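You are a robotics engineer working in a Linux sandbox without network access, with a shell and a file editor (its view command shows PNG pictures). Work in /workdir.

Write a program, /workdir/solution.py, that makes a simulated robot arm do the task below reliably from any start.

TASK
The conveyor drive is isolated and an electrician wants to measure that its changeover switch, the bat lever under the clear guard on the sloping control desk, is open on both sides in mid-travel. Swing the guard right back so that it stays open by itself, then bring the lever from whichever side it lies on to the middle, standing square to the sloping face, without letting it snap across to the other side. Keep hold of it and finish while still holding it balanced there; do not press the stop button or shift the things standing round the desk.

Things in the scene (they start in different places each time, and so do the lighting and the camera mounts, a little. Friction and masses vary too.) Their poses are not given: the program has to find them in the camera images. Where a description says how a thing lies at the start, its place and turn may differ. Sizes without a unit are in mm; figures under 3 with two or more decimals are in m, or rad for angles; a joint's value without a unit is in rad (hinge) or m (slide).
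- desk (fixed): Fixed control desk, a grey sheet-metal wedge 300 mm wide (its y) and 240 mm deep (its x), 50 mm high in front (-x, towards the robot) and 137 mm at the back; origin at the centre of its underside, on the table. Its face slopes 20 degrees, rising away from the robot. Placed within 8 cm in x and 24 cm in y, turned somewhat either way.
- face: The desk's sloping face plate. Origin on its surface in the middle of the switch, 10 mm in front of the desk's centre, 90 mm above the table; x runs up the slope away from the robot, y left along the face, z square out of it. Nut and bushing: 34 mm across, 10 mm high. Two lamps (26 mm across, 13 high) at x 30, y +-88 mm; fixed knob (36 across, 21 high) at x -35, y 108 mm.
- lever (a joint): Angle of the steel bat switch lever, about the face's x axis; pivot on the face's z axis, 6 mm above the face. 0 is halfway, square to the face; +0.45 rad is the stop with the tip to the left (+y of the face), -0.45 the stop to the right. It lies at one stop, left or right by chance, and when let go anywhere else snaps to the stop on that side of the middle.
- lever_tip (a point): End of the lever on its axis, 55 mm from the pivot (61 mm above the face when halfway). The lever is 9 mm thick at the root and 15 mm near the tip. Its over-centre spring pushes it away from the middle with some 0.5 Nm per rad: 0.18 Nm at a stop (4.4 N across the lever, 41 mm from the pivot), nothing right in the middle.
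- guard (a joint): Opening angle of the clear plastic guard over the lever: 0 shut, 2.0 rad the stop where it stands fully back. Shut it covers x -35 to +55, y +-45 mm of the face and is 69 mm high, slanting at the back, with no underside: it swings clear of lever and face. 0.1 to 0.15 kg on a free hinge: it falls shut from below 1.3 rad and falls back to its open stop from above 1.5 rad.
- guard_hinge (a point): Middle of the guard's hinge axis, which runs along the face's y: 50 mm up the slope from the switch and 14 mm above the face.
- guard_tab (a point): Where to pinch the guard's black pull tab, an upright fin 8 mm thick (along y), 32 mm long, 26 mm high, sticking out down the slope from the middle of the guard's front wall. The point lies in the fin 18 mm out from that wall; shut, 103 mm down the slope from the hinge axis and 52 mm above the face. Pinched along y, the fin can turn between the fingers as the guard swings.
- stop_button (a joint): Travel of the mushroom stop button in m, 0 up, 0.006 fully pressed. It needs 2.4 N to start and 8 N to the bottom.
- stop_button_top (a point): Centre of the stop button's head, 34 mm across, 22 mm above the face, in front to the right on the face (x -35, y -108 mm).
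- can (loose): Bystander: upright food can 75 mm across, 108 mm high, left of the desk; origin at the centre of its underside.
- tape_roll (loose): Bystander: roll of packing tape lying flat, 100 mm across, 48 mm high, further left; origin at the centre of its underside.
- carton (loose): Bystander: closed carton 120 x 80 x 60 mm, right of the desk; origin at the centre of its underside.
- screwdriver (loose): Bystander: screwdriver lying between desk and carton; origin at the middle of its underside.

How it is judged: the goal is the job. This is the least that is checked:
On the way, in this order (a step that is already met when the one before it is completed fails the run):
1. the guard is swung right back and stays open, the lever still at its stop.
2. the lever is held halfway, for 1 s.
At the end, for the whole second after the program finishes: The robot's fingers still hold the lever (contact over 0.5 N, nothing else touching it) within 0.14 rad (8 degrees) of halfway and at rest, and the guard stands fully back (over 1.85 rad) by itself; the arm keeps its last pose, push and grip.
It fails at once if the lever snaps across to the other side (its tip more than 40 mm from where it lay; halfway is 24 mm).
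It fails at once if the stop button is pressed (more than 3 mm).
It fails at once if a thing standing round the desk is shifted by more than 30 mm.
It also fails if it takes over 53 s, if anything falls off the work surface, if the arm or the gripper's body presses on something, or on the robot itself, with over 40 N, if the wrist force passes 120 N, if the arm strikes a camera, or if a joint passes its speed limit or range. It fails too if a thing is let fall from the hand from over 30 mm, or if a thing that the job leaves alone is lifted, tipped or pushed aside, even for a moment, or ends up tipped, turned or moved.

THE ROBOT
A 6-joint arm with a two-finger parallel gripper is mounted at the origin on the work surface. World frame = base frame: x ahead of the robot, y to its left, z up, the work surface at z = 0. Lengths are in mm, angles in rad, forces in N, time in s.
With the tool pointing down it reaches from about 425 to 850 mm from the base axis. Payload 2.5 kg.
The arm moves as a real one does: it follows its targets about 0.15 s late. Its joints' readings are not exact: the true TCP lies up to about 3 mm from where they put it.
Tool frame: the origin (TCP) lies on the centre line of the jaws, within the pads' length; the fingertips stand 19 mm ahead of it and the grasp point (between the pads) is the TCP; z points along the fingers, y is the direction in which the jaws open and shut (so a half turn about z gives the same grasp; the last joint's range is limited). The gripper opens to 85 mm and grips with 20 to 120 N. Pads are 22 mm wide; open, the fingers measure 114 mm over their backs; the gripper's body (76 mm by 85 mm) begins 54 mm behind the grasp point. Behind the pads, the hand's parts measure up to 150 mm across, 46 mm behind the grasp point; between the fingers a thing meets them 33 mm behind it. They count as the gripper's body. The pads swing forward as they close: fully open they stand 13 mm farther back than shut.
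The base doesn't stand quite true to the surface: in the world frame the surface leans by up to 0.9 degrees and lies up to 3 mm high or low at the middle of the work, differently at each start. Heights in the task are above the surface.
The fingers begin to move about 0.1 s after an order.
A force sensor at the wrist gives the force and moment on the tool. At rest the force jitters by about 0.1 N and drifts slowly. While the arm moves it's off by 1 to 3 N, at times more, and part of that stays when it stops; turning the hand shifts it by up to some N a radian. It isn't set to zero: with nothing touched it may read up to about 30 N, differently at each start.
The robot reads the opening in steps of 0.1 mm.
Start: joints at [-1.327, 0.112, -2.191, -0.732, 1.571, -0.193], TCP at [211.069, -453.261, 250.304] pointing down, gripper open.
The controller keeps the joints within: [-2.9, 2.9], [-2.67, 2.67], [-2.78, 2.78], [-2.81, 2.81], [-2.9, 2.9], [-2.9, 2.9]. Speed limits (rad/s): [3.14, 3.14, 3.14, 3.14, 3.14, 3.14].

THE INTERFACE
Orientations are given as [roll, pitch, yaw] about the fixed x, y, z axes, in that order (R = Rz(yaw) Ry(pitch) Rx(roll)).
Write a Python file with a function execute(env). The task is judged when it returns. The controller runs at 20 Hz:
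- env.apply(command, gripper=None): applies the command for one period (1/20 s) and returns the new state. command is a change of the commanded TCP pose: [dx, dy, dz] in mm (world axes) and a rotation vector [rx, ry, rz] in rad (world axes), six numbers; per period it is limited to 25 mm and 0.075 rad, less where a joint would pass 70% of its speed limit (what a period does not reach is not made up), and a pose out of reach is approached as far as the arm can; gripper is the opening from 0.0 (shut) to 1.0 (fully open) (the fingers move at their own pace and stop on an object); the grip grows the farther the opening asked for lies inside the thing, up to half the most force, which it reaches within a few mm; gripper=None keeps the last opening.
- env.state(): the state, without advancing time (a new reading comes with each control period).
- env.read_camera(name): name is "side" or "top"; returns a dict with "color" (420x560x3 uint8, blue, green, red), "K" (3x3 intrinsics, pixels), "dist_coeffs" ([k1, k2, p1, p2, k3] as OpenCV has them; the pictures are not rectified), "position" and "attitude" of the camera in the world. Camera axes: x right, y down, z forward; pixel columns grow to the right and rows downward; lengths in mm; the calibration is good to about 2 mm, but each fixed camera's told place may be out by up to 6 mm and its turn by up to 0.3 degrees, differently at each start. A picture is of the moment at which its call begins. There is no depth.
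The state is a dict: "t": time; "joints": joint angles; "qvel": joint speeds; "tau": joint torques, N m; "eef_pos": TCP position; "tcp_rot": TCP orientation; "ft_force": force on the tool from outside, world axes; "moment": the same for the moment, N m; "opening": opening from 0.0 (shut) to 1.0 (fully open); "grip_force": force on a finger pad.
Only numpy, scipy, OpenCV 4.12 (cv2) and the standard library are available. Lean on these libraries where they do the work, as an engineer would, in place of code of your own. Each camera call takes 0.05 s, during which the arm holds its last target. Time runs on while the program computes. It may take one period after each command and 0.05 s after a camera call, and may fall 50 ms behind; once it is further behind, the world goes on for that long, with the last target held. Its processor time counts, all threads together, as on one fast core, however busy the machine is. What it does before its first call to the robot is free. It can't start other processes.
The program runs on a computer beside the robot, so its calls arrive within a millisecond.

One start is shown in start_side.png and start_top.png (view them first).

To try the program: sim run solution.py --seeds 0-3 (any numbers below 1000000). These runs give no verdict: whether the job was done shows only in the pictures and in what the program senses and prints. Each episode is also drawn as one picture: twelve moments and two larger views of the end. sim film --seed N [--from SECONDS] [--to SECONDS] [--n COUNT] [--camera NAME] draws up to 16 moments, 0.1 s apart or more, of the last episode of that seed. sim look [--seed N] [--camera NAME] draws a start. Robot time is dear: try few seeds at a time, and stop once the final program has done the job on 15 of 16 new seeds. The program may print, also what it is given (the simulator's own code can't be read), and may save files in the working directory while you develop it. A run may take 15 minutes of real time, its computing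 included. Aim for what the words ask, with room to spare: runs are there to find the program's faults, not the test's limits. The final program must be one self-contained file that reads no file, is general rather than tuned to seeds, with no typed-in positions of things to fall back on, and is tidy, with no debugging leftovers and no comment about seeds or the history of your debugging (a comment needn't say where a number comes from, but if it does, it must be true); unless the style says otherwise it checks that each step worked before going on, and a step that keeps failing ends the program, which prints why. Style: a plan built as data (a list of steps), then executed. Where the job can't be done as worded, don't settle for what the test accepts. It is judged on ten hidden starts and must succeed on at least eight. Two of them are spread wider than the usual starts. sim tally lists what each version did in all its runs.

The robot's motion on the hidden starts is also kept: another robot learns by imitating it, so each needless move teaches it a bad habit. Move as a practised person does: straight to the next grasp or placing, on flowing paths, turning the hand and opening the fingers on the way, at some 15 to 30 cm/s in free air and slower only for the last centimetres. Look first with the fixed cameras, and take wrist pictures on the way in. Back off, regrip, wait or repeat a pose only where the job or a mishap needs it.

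View /workdir/start_side.png

View /workdir/start_top.png

```bash
cd /workdir; ls -la; sim --help; sim run --help; sim look --help; sim film --help; python3 -V; nproc
```

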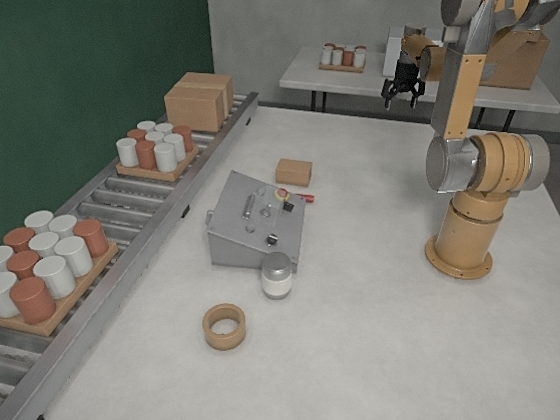

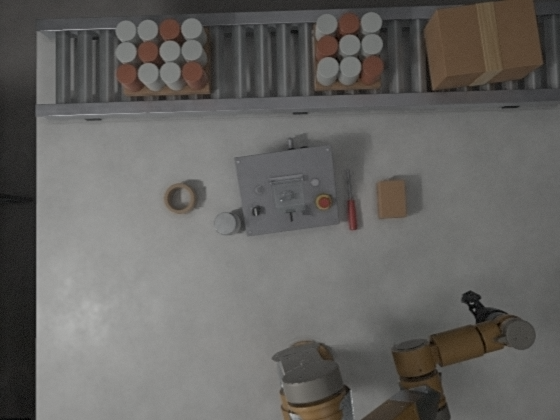

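```text
total 592
drwxr-xr-x  3 agent agent   4096 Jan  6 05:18 .
drwxr-xr-x 23 root  root    4096 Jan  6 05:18 ..
drwxr-xr-x  2 agent agent   4096 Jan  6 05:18 pics
-rw-r--r--  1 agent agent 310701 Jan  1  1970 start_side.png
-rw-r--r--  1 agent agent 279701 Jan  1  1970 start_top.png
usage: sim [-h] {run,look,film,tally} ...

positional arguments:
  {run,look,film,tally}

options:
  -h, --help            show this help message and exit
usage: sim run [-h] [--seeds SEEDS] [--film] program

positional arguments:
  program

options:
  -h, --help     show this help message and exit
  --seeds SEEDS
  --film
usage: sim look [-h] [--seed SEED] [--camera CAMERA]

options:
  -h, --help       show this help message and exit
  --seed SEED
  --camera CAMERA
usage: sim film [-h] [--seed SEED] [--from START] [--to STOP] [--n N]
                [--camera CAMERA]

options:
  -h, --help       show this help message and exit
  --seed SEED
  --from START
  --to STOP
  --n N
  --camera CAMERA
Python 3.13.15
4
```

```bash
cd /workdir; cat > grab.py <<'E'
import numpy as np, pickle, time, os
def execute(env):
    d={n:env.read_camera(n) for n in("side","top")}
    d['more']=[{n:env.read_camera(n)['color'] for n in("side","top")} for i in range(2)]
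    d['state']=env.state()
    os.makedirs('data',exist_ok=True)
    k=len(os.listdir('data'))
    pickle.dump(d,open(f'data/{time.time_ns()}.pkl','wb'))
    print(k,d['state'])
    for n in("side","top"): print({a:b for a,b in d[n].items() if a!='color'})
E
sim run grab.py --seeds 0-1; ls data pics; sim look --seed 2; sim tally
python3 -c "
import cv2
a=cv2.imread('start_top.png')[125:255,215:375];b=cv2.imread('start_side.png')[155:285,180:340]
cv2.imwrite('z.png',cv2.resize(cv2.hconcat([a,b]),None,fx=6,fy=6,interpolation=cv2.INTER_CUBIC))"
```

View /workdir/z.png

```text
seed 0: ran (1.6 s)
  peaks (forces smoothed over 0.04 s; joint_speed as a share of its limit): {'wrist_N': 0.29, 'joint_speed': 0.0}
  printed:
    1 {'t': 0.3, 'joints': array([-1.32745884,  0.11640208, -2.19822027, -0.72722563,  1.57080652,
           -0.19250502]), 'qvel': array([-9.19623930e-05, -1.24328781e-03,  4.61314160e-03, -3.72937946e-03,
           -3.74608036e-04,  5.46135203e-04]), 'tau': array([-1.35862246e-01, -2.54574290e+01,  1.99367095e+01, -5.75816063e+00,
           -2.02748557e-03,  1.64839083e-03]), 'eef_pos': array([ 210.04941555, -449.06456514,  243.66352019]), 'tcp_rot': array([-3.13840641,  0.01629178, -1.13492795]), 'ft_force': array([  3.03468729,   6.04442563, -10.01105609]), 'moment': array([ 0.19091549, -0.01484223,  0.04880804]), 'grip_force': 0.0, 'opening': 1.000046838407494}
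    {'K': array([[396.3890005 ,   0.        , 282.00119559],
           [  0.        , 396.3890005 , 213.19928646],
           [  0.        ,   0.        ,   1.        ]]), 'dist_coeffs': array([0.01601121, 0.        , 0.        , 0.        , 0.        ]), 'position': array([330.62643705, 932.24332733, 794.97430648]), 'attitude': array([-2.21338538, -0.01488051, -2.91873586])}
    {'K': array([[450.4179635 ,   0.        , 286.13858455],
           [  0.        , 450.4179635 , 211.61052069],
           [  0.        ,   0.        ,   1.        ]]), 'dist_coeffs': array([0.00109376, 0.        , 0.        , 0.        , 0.        ]), 'position': array([ 436.31885724,   25.90528049, 1494.33453043]), 'attitude': array([-3.07956126,  0.00681805, -1.57815445])}
seed 1: ran (1.6 s)
  peaks (forces smoothed over 0.04 s; joint_speed as a share of its limit): {'wrist_N': 0.03, 'joint_speed': 0.0}
  printed:
    0 {'t': 0.3, 'joints': array([-1.32758755,  0.11642861, -2.19101639, -0.72717671,  1.57075512,
           -0.19250124]), 'qvel': array([ 6.06937455e-04, -2.21769139e-04, -2.32488145e-04, -4.40773906e-04,
            5.52225463e-05, -5.05412040e-05]), 'tau': array([ 2.91756289e-01, -2.58144416e+01,  2.22849200e+01, -5.80645263e+00,
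            1.78843673e-03,  9.91519105e-03]), 'eef_pos': array([ 210.70690176, -452.02006403,  246.85853172]), 'tcp_rot': array([-3.13982092,  0.00930488, -1.13507787]), 'ft_force': array([ 0.85004069, -5.76733579, -2.61339055]), 'moment': array([ 0.01733869, -0.00026906,  0.00269541]), 'grip_force': 0.0, 'opening': 1.000046838407494}
    {'K': array([[396.3890005 ,   0.        , 282.00119559],
           [  0.        , 396.3890005 , 213.19928646],
           [  0.        ,   0.        ,   1.        ]]), 'dist_coeffs': array([0.01601121, 0.        , 0.        , 0.        , 0.        ]), 'position': array([339.92639691, 953.83596474, 800.6004625 ]), 'attitude': array([-2.21460802,  0.00497623, -2.94816314])}
    {'K': array([[450.4179635 ,   0.        , 286.13858455],
           [  0.        , 450.4179635 , 211.61052069],
           [  0.        ,   0.        ,   1.        ]]), 'dist_coeffs': array([0.00109376, 0.        , 0.        , 0.        , 0.        ]), 'position': array([ 437.22837871,   50.19883917, 1513.76635642]), 'attitude': array([-3.08361166e+00,  1.80115886e-03, -1.59098432e+00])}
2 run
data:
1799212737585448135.pkl
1799212737596805175.pkl

pics:
picture: /workdir/pics/look_1.png
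version 1, grab.py: 2 runs, on seeds 0-1; peak wrist force 0 N, highest fall 0 mm, largest shift of a thing to be left alone 0 mm
The program as it stands hasn't run.
```

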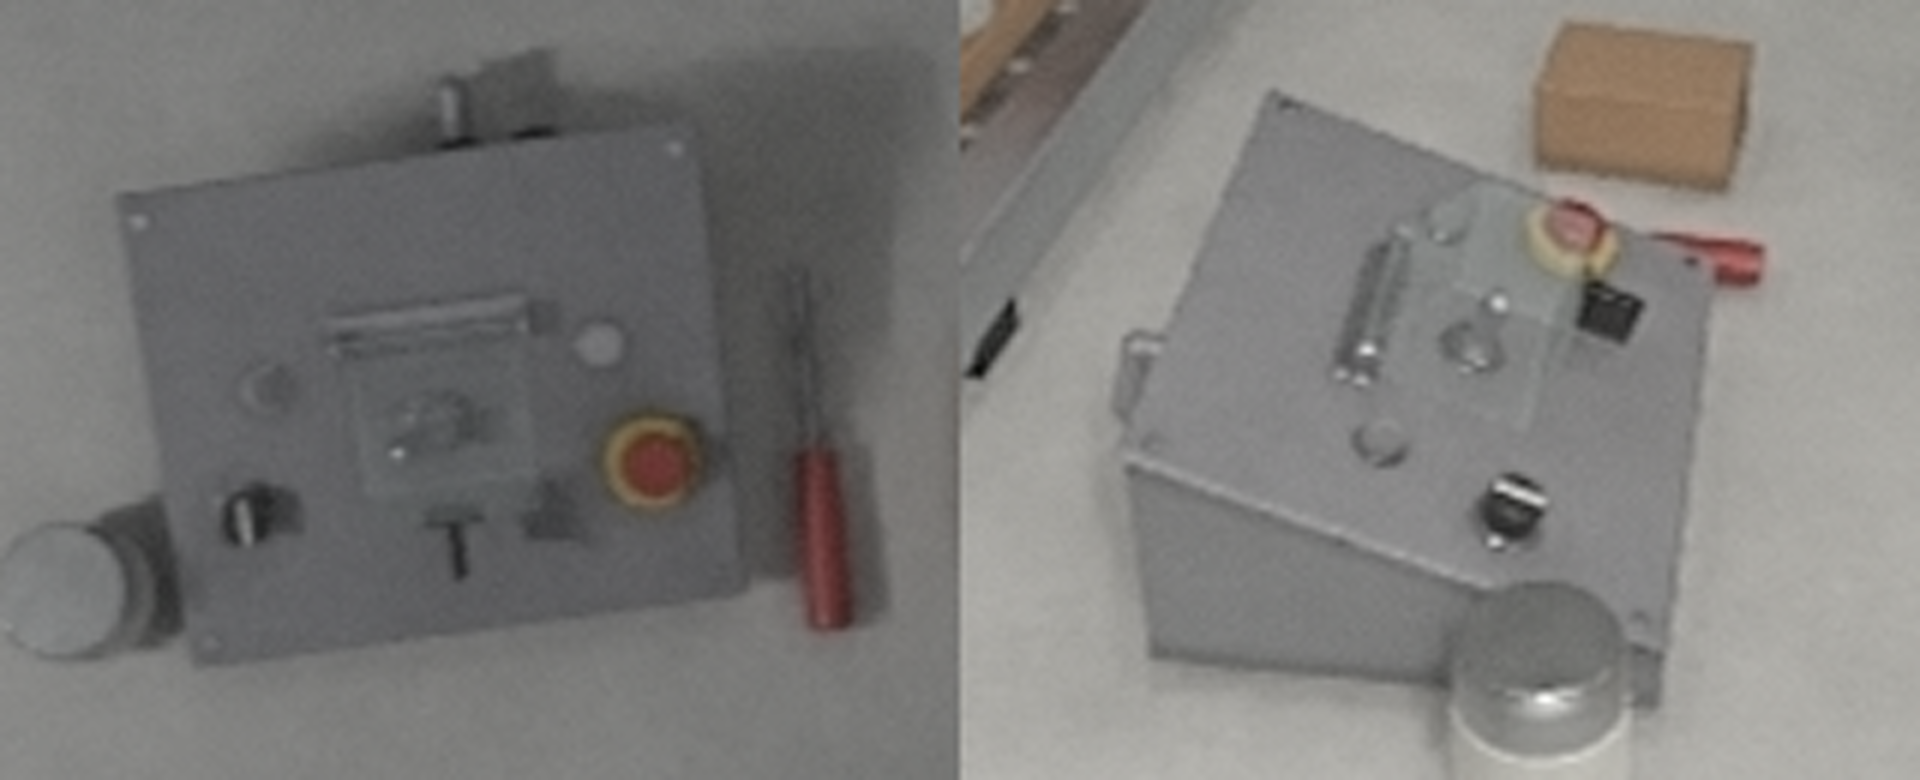

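```bash
cd /workdir; rm -r data; cat > grab.py <<'E'
import numpy as np, pickle, time, os
def execute(env):
    d={n:env.read_camera(n) for n in("side","top")}
    os.makedirs('data',exist_ok=True)
    k='%.0f_%.0f'%(d['top']['position'][0]*10,d['top']['position'][1]*10)
    pickle.dump(d,open(f'data/{k}.pkl','wb'))
    print('KEY',k)
E
sim run grab.py --seeds 0-19 > g.log; python3 - <<'E'
import re,os,pickle,cv2,numpy as np
ks=re.findall(r'KEY (\S+)',open('g.log').read())
for i,k in enumerate(ks): os.rename(f'data/{k}.pkl',f'data/s{i}.pkl')
D=[pickle.load(open(f'data/s{i}.pkl','rb')) for i in range(20)]
for n,sl in(('top',np.s_[90:290,150:430]),('side',np.s_[120:320,130:410])):
    cv2.imwrite(n+'.png',cv2.resize(cv2.vconcat([cv2.hconcat([D[r*5+c][n]['color'][sl] for c in range(5)]) for r in range(4)]),None,fx=1.4,fy=1.4,interpolation=cv2.INTER_CUBIC))
E
```

View /workdir/top.png

View /workdir/side.png

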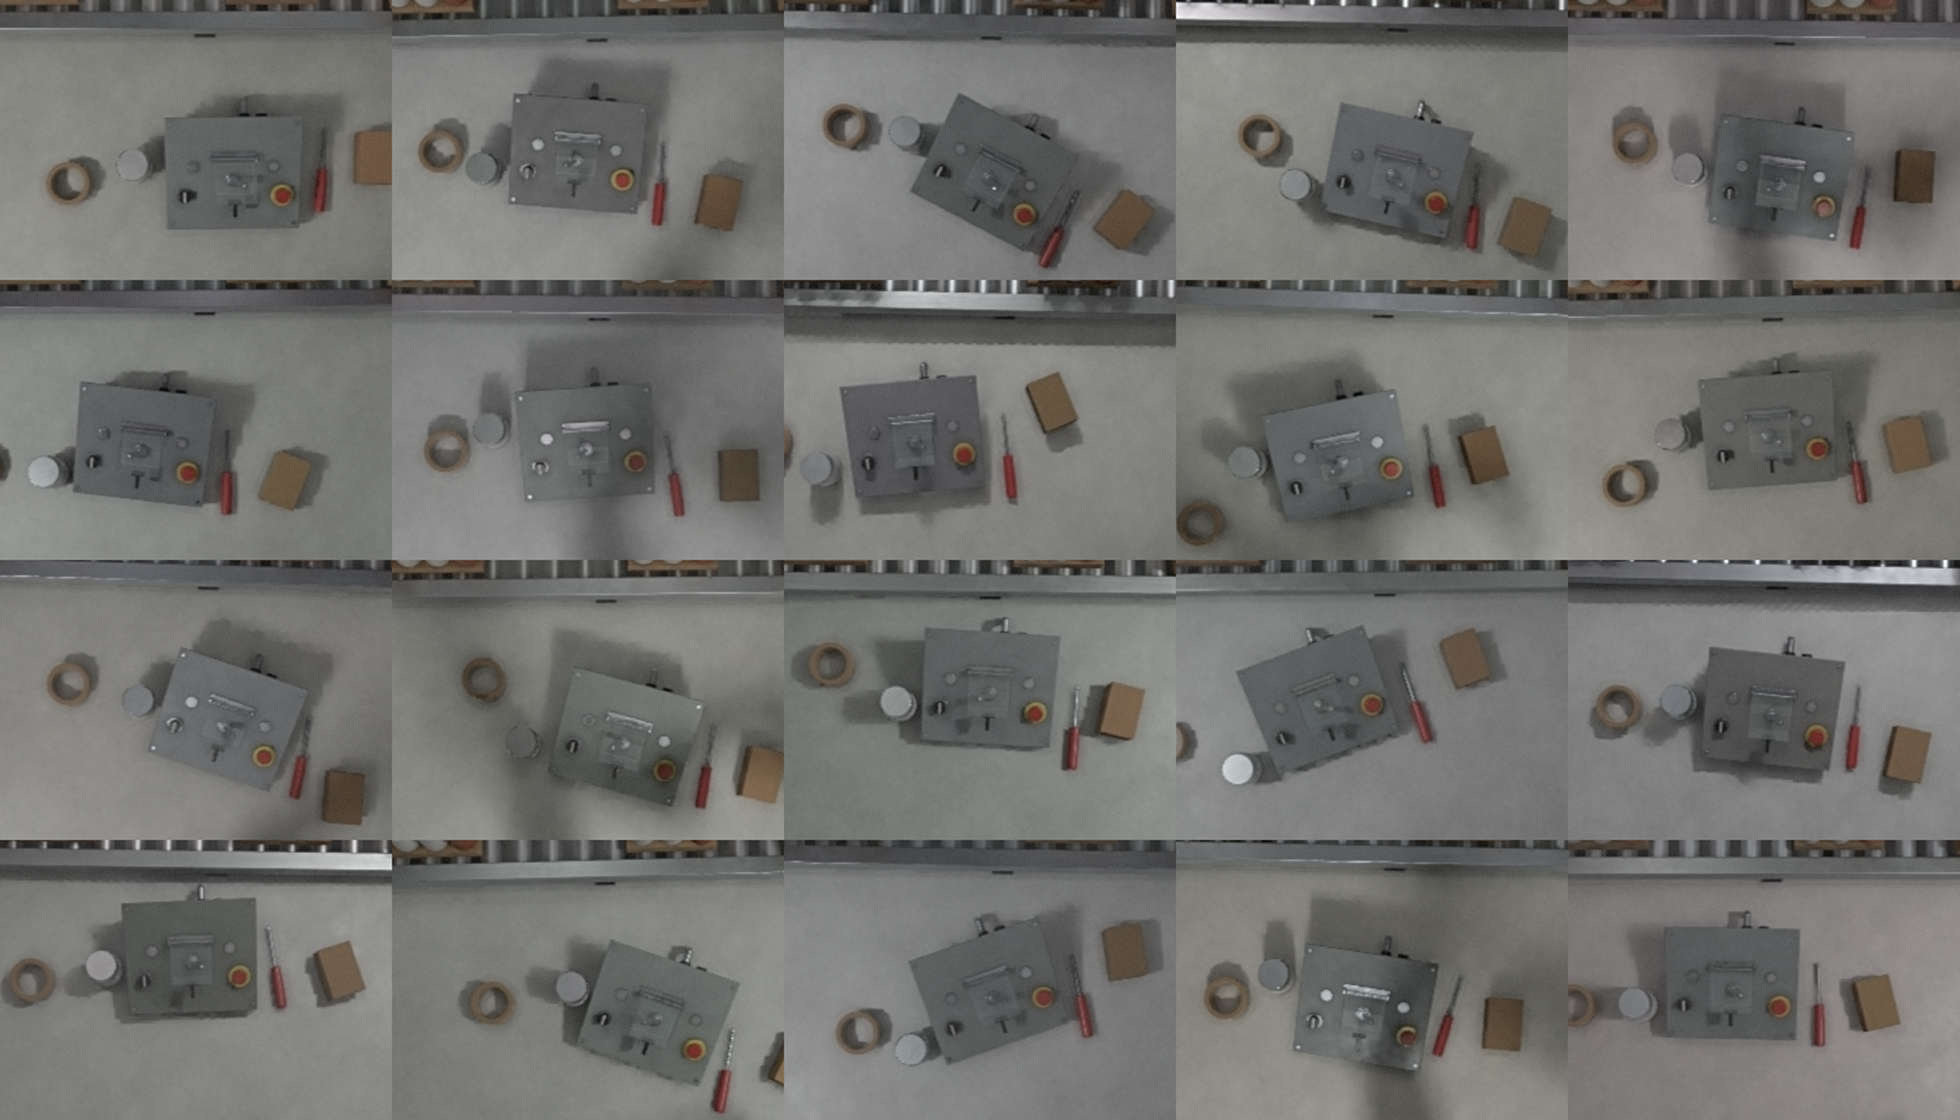

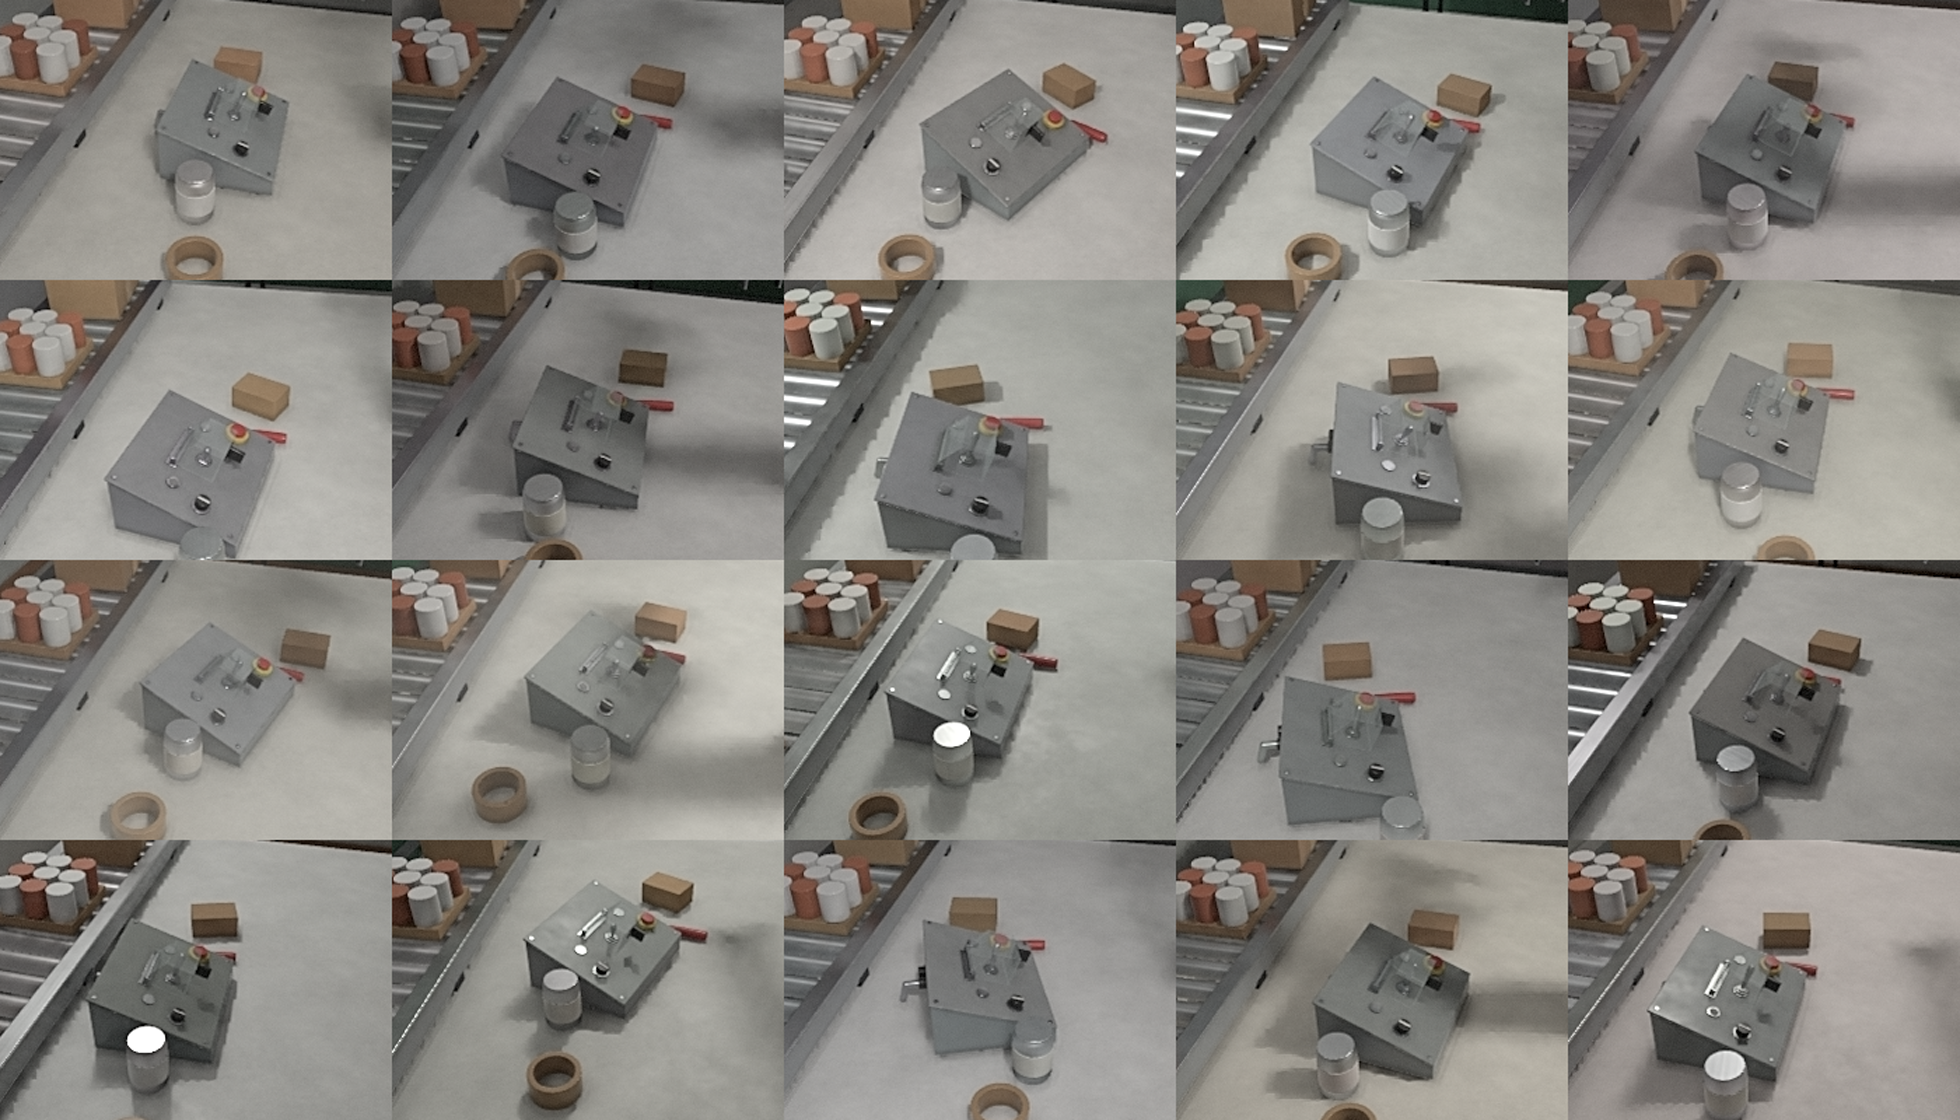

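```bash
cd /workdir; cat > vis.py <<'E'
import cv2
import numpy as np
from scipy.ndimage import map_coordinates
from scipy.optimize import least_squares
from scipy.spatial.transform import Rotation

SLOPE = np.radians(20.0)
FACE_IN_DESK = np.array([-10.0, 0.0, 90.0])
DESK_HALF_DEPTH, DESK_HALF_WIDTH = 120.0, 150.0
DESK_FRONT_HEIGHT, DESK_BACK_HEIGHT = 50.0, 137.3
STOP_BUTTON = np.array([-35.0, -108.0, 22.0])
STOP_BUTTON_RADIUS = 17.0


class StepFailed(Exception):
    """A step did not achieve what it was for."""


class Desk:
    """Pose of the desk on the table, and the frame of its sloping face."""

    def __init__(self, x, y, yaw):
        self.pose = np.array([x, y, yaw])
        self.turn = Rotation.from_euler("z", yaw).as_matrix()
        self.axes = Rotation.from_euler("yz", [-SLOPE, yaw]).as_matrix()
        self.origin = self.from_desk(FACE_IN_DESK)

    def from_desk(self, points):
        return points @ self.turn.T + [self.pose[0], self.pose[1], 0.0]

    def from_face(self, points):
        return points @ self.axes.T + self.origin

    def to_face(self, points):
        return (points - self.origin) @ self.axes


class View:
    """One rectified picture with its calibration."""

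    def __init__(self, shot):
        self.K = shot["K"]
        self.position = np.asarray(shot["position"])
        self.axes = Rotation.from_euler("xyz", shot["attitude"]).as_matrix()
        self.color = cv2.undistort(shot["color"], self.K, shot["dist_coeffs"])
        grey = cv2.cvtColor(self.color, cv2.COLOR_BGR2GRAY).astype(np.float32)
        self.shade = cv2.GaussianBlur(np.log(grey + 10.0), (0, 0), 0.7)

    def project(self, points):
        rays = (points - self.position) @ self.axes @ self.K.T
        return rays[..., :2] / rays[..., 2:]

    def point_at_height(self, pixel, height):
        ray = self.axes @ np.linalg.solve(self.K, [pixel[0], pixel[1], 1.0])
        return self.position + ray * (height - self.position[2]) / ray[2]

    def shade_at(self, pixels):
        return map_coordinates(self.shade, [pixels[..., 1], pixels[..., 0]], order=1, mode="nearest")


def face_outline():
    """Points along the face's four edges in the desk frame: [edge, piece, point, xyz]."""
    d, w = DESK_HALF_DEPTH, DESK_HALF_WIDTH
    corners = np.array([[-d, -w, DESK_FRONT_HEIGHT], [-d, w, DESK_FRONT_HEIGHT],
                        [d, w, DESK_BACK_HEIGHT], [d, -w, DESK_BACK_HEIGHT]])
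    along = np.linspace(0.03, 0.97, 48)[None, :, None]
    points = corners[:, None] + along * (np.roll(corners, -1, axis=0) - corners)[:, None]
    return points.reshape(4, 8, 6, 3)


OUTLINE = face_outline()


def edge_profiles(view, desk, offsets):
    """Brightness step across each piece of the outline, at the given pixel offsets from it."""
    pixels = view.project(desk.from_desk(OUTLINE))
    along = pixels[:, :, -1] - pixels[:, :, 0]
    normals = along[..., ::-1] * [1, -1] / np.linalg.norm(along, axis=-1, keepdims=True)
    across = normals[:, :, None, None]
    samples = pixels[:, :, :, None] + offsets[:, None] * across
    steps = view.shade_at(samples + 0.75 * across) - view.shade_at(samples - 0.75 * across)
    return np.abs(steps.mean(axis=2)), pixels.mean(axis=2), normals


def find_stop_button(view):
    """World position of the red head inside the yellow collar."""
    height = Desk(0, 0, 0).from_face(STOP_BUTTON)[2]
    radius = STOP_BUTTON_RADIUS * view.K[0, 0] / (view.position[2] - height)
    blue, green, red = cv2.split(view.color.astype(np.float32))
    total = blue + green + red + 30.0
    redness = (red - green) / total
    yellowness = np.clip((green - blue) - np.abs(red - green), 0, None) / total
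    distance = np.hypot(*np.mgrid[-12:13, -12:13]) / radius
    head = (distance < 0.9).astype(np.float32)
    collar = ((distance > 1.1) & (distance < 1.5)).astype(np.float32)
    score = (np.clip(cv2.filter2D(redness, -1, head / head.sum()), 0, None)
             * cv2.filter2D(yellowness, -1, collar / collar.sum()))
    _, best, _, pixel = cv2.minMaxLoc(score)
    return view.point_at_height(pixel, height), best


def desk_around_button(button, yaw):
    return Desk(*(button - Desk(0, 0, yaw).from_face(STOP_BUTTON))[:2], yaw)


def outline_score(view, desk, reach):
    """How well the outline lies on edges when each side may slide by up to reach pixels."""
    profiles, _, _ = edge_profiles(view, desk, np.arange(-reach, reach + 0.1, 1.0))
    return np.tanh(profiles / 0.08).mean(axis=1).max(axis=-1).mean()


def fit_outline(view, desk):
    """Desk pose that puts the outline on this view's edges, and the share of pieces that agree."""
    for reach in (5.0, 3.0, 2.0, 2.0):
        offsets = np.arange(-reach, reach + 0.01, 0.25)
        profiles, centres, normals = edge_profiles(view, desk, offsets)
        found = centres + normals * offsets[profiles.argmax(axis=-1)][..., None]
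        weights = np.tanh(profiles.max(axis=-1) / 0.08)

        def misses(pose):
            pixels = view.project(Desk(*pose).from_desk(OUTLINE.mean(axis=2)))
            return ((pixels - found) * normals).sum(axis=-1)

        fit = least_squares(lambda pose: (weights * misses(pose)).ravel(), desk.pose,
                            loss="cauchy", f_scale=0.5, x_scale=[1, 1, 0.005], xtol=1e-4, ftol=1e-3)
        desk = Desk(*fit.x)
    global MISS; MISS=misses(desk.pose)
    return desk, np.mean((np.abs(misses(desk.pose)) < 1.0) & (weights > 0.3))
E
cat > tv.py <<'E'
from vis import *
import vis,pickle,time,glob
ims=[];M=[]
for i in range(20):
    d=pickle.load(open(f'data/s{i}.pkl','rb'));t=time.process_time()
    top,side=View(d['top']),View(d['side'])
    b,sc=find_stop_button(top)
    c=[desk_around_button(b,y) for y in np.radians(np.arange(-50,51,2))]
    s=np.array([outline_score(top,k,2)+outline_score(side,k,5) for k in c])
    k=c[s.argmax()]
    a,qa=fit_outline(top,k);m1=vis.MISS;e,qe=fit_outline(side,a);M.append([np.median(m1,1),np.median(vis.MISS,1)])
    s2=s[np.abs(np.arange(len(s))-s.argmax())>3].max()
    f=lambda p:np.round(p*[1,1,57.3],1)
    print(i,'%.4f %.2f %.2f'%(sc,s.max(),s2),f(a.pose),f(k.pose-a.pose),f(e.pose-a.pose),'%.2f %.2f t%.2f'%(qa,qe,time.process_time()-t))
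    for v,k in((top,a),(side,e)):
        c=v.project(k.origin).astype(int);im=cv2.resize(v.color[c[1]-70:c[1]+70,c[0]-70:c[0]+70],None,fx=3,fy=3,interpolation=cv2.INTER_CUBIC)
        P=np.vstack([k.from_desk(OUTLINE.mean(2).reshape(-1,3)),k.from_face(np.array([STOP_BUTTON,[-35,108,21],[-67,0,65],[-67,0,39],[-35,0,65],[-35,0,39],[0,0,6]]))])
        for p in v.project(P): cv2.circle(im,tuple(np.round((p-c+70)*3+1).astype(int)),1,(0,255,0),-1)
        ims.append(im)
print(np.round(np.mean(M,0),2),np.round(np.std(M,0),2))
cv2.imwrite('o.png',cv2.vconcat([cv2.hconcat([ims[2*j+q] for j in r for q in (0,1)]) for r in((2,6),(10,11),(13,18))]))
E
python3 tv.py
```

View /workdir/o.png

```text
0 0.0082 1.69 0.87 [ 5.135e+02 -5.780e+01  4.000e-01] [ 4.5  0.3 -0.4] [-7.2  5.8  0.4] 0.88 0.94 t0.07
1 0.0081 1.64 0.99 [553.8  65.7  -5.6] [ 5.1  0.4 -0.4] [ 3.7 -5.5  0.2] 0.81 0.88 t0.07
2 0.0049 1.59 1.00 [519.1  -1.9 -27.5] [ 7.5 -1.4 -0.5] [0.1 9.8 0.4] 0.84 0.72 t0.07
3 0.0037 1.70 1.05 [500.4  -1.7 -11.5] [ 5.3  1.5 -0.5] [-1.7  7.4 -0.2] 0.97 0.94 t0.07
4 0.0029 0.85 0.84 [  -8.2 -260.1   54.4] [10.4 -1.8 -4.4] [-10.1  -9.2   0.6] 0.28 0.34 t0.07
5 0.0047 1.75 0.88 [522.2 148.   -8.1] [5.2 0.5 0.1] [ 1.7 -0.9  0.6] 0.88 0.69 t0.06
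6 0.0030 1.54 0.98 [541.1  23.8   4.6] [ 5.9  3.1 -0.6] [ 3.   3.7 -0.3] 0.81 0.72 t0.06
7 0.0040 1.60 0.95 [543.9 195.    6.6] [ 7.1  0.3 -0.6] [ 3.8  1.7 -0.3] 0.91 0.81 t0.07
8 0.0057 1.55 0.94 [503.4  89.1  13.5] [0.7 3.  0.5] [-1.7 -3.9 -0.2] 0.88 0.72 t0.06
9 0.0041 1.57 0.85 [572.2  20.5   2.9] [2.1 4.6 1.1] [-8.  18.9  0.8] 0.91 0.97 t0.06
10 0.0070 1.43 0.89 [522.2 -45.1 -17.5] [ 3.6 -0.8 -0.5] [-0.8  9.1  1. ] 0.72 0.88 t0.06
11 0.0093 1.58 0.94 [498.3 -36.1 -15.8] [ 2.6  1.3 -0.2] [-2.6 13.  -0.1] 0.91 0.66 t0.06
12 0.0083 1.70 1.12 [616.7   9.9  -3.1] [ 2.3  0.2 -0.9] [ 0.4 -2.4  0.2] 0.91 0.53 t0.06
13 0.0041 1.72 0.95 [589.6 155.4  19.4] [0.5 1.6 0.6] [-10.6  -1.3   1.2] 0.84 0.75 t0.06
14 0.0041 1.83 1.12 [544.4  13.9  -4.8] [2.8 1.5 0.8] [ 4.4 -3.2 -0.3] 0.88 0.81 t0.06
15 0.0063 1.76 1.28 [629.8  63.5   3. ] [ 4.3 -2.2 -1. ] [-4.3  2.3  0.2] 0.81 0.66 t0.06
16 0.0097 1.70 1.11 [ 519.5 -112.2  -20. ] [-0.3  2.9 -0. ] [ 6.6 -3.9 -0.2] 0.69 0.72 t0.07
17 0.0032 1.60 0.83 [546.1  30.6  19.8] [1.5 4.4 0.2] [  9.1 -12.2   0.8] 0.75 0.88 t0.07
18 0.0037 1.62 1.05 [503.   67.3  -7.2] [4.5 1.4 1.2] [-2.3  4.8 -0.4] 0.91 0.72 t0.06
19 0.0030 1.68 0.98 [587.9  99.1  -1. ] [ 3.2 -1.2  1. ] [-6.1 -4.4  0.6] 0.84 0.69 t0.06
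[[-0.44  0.27 -0.37  0.25]
 [-0.49  0.02 -0.67  0.27]] [[0.46 0.28 0.29 0.41]
 [0.59 0.15 0.64 0.48]]
```

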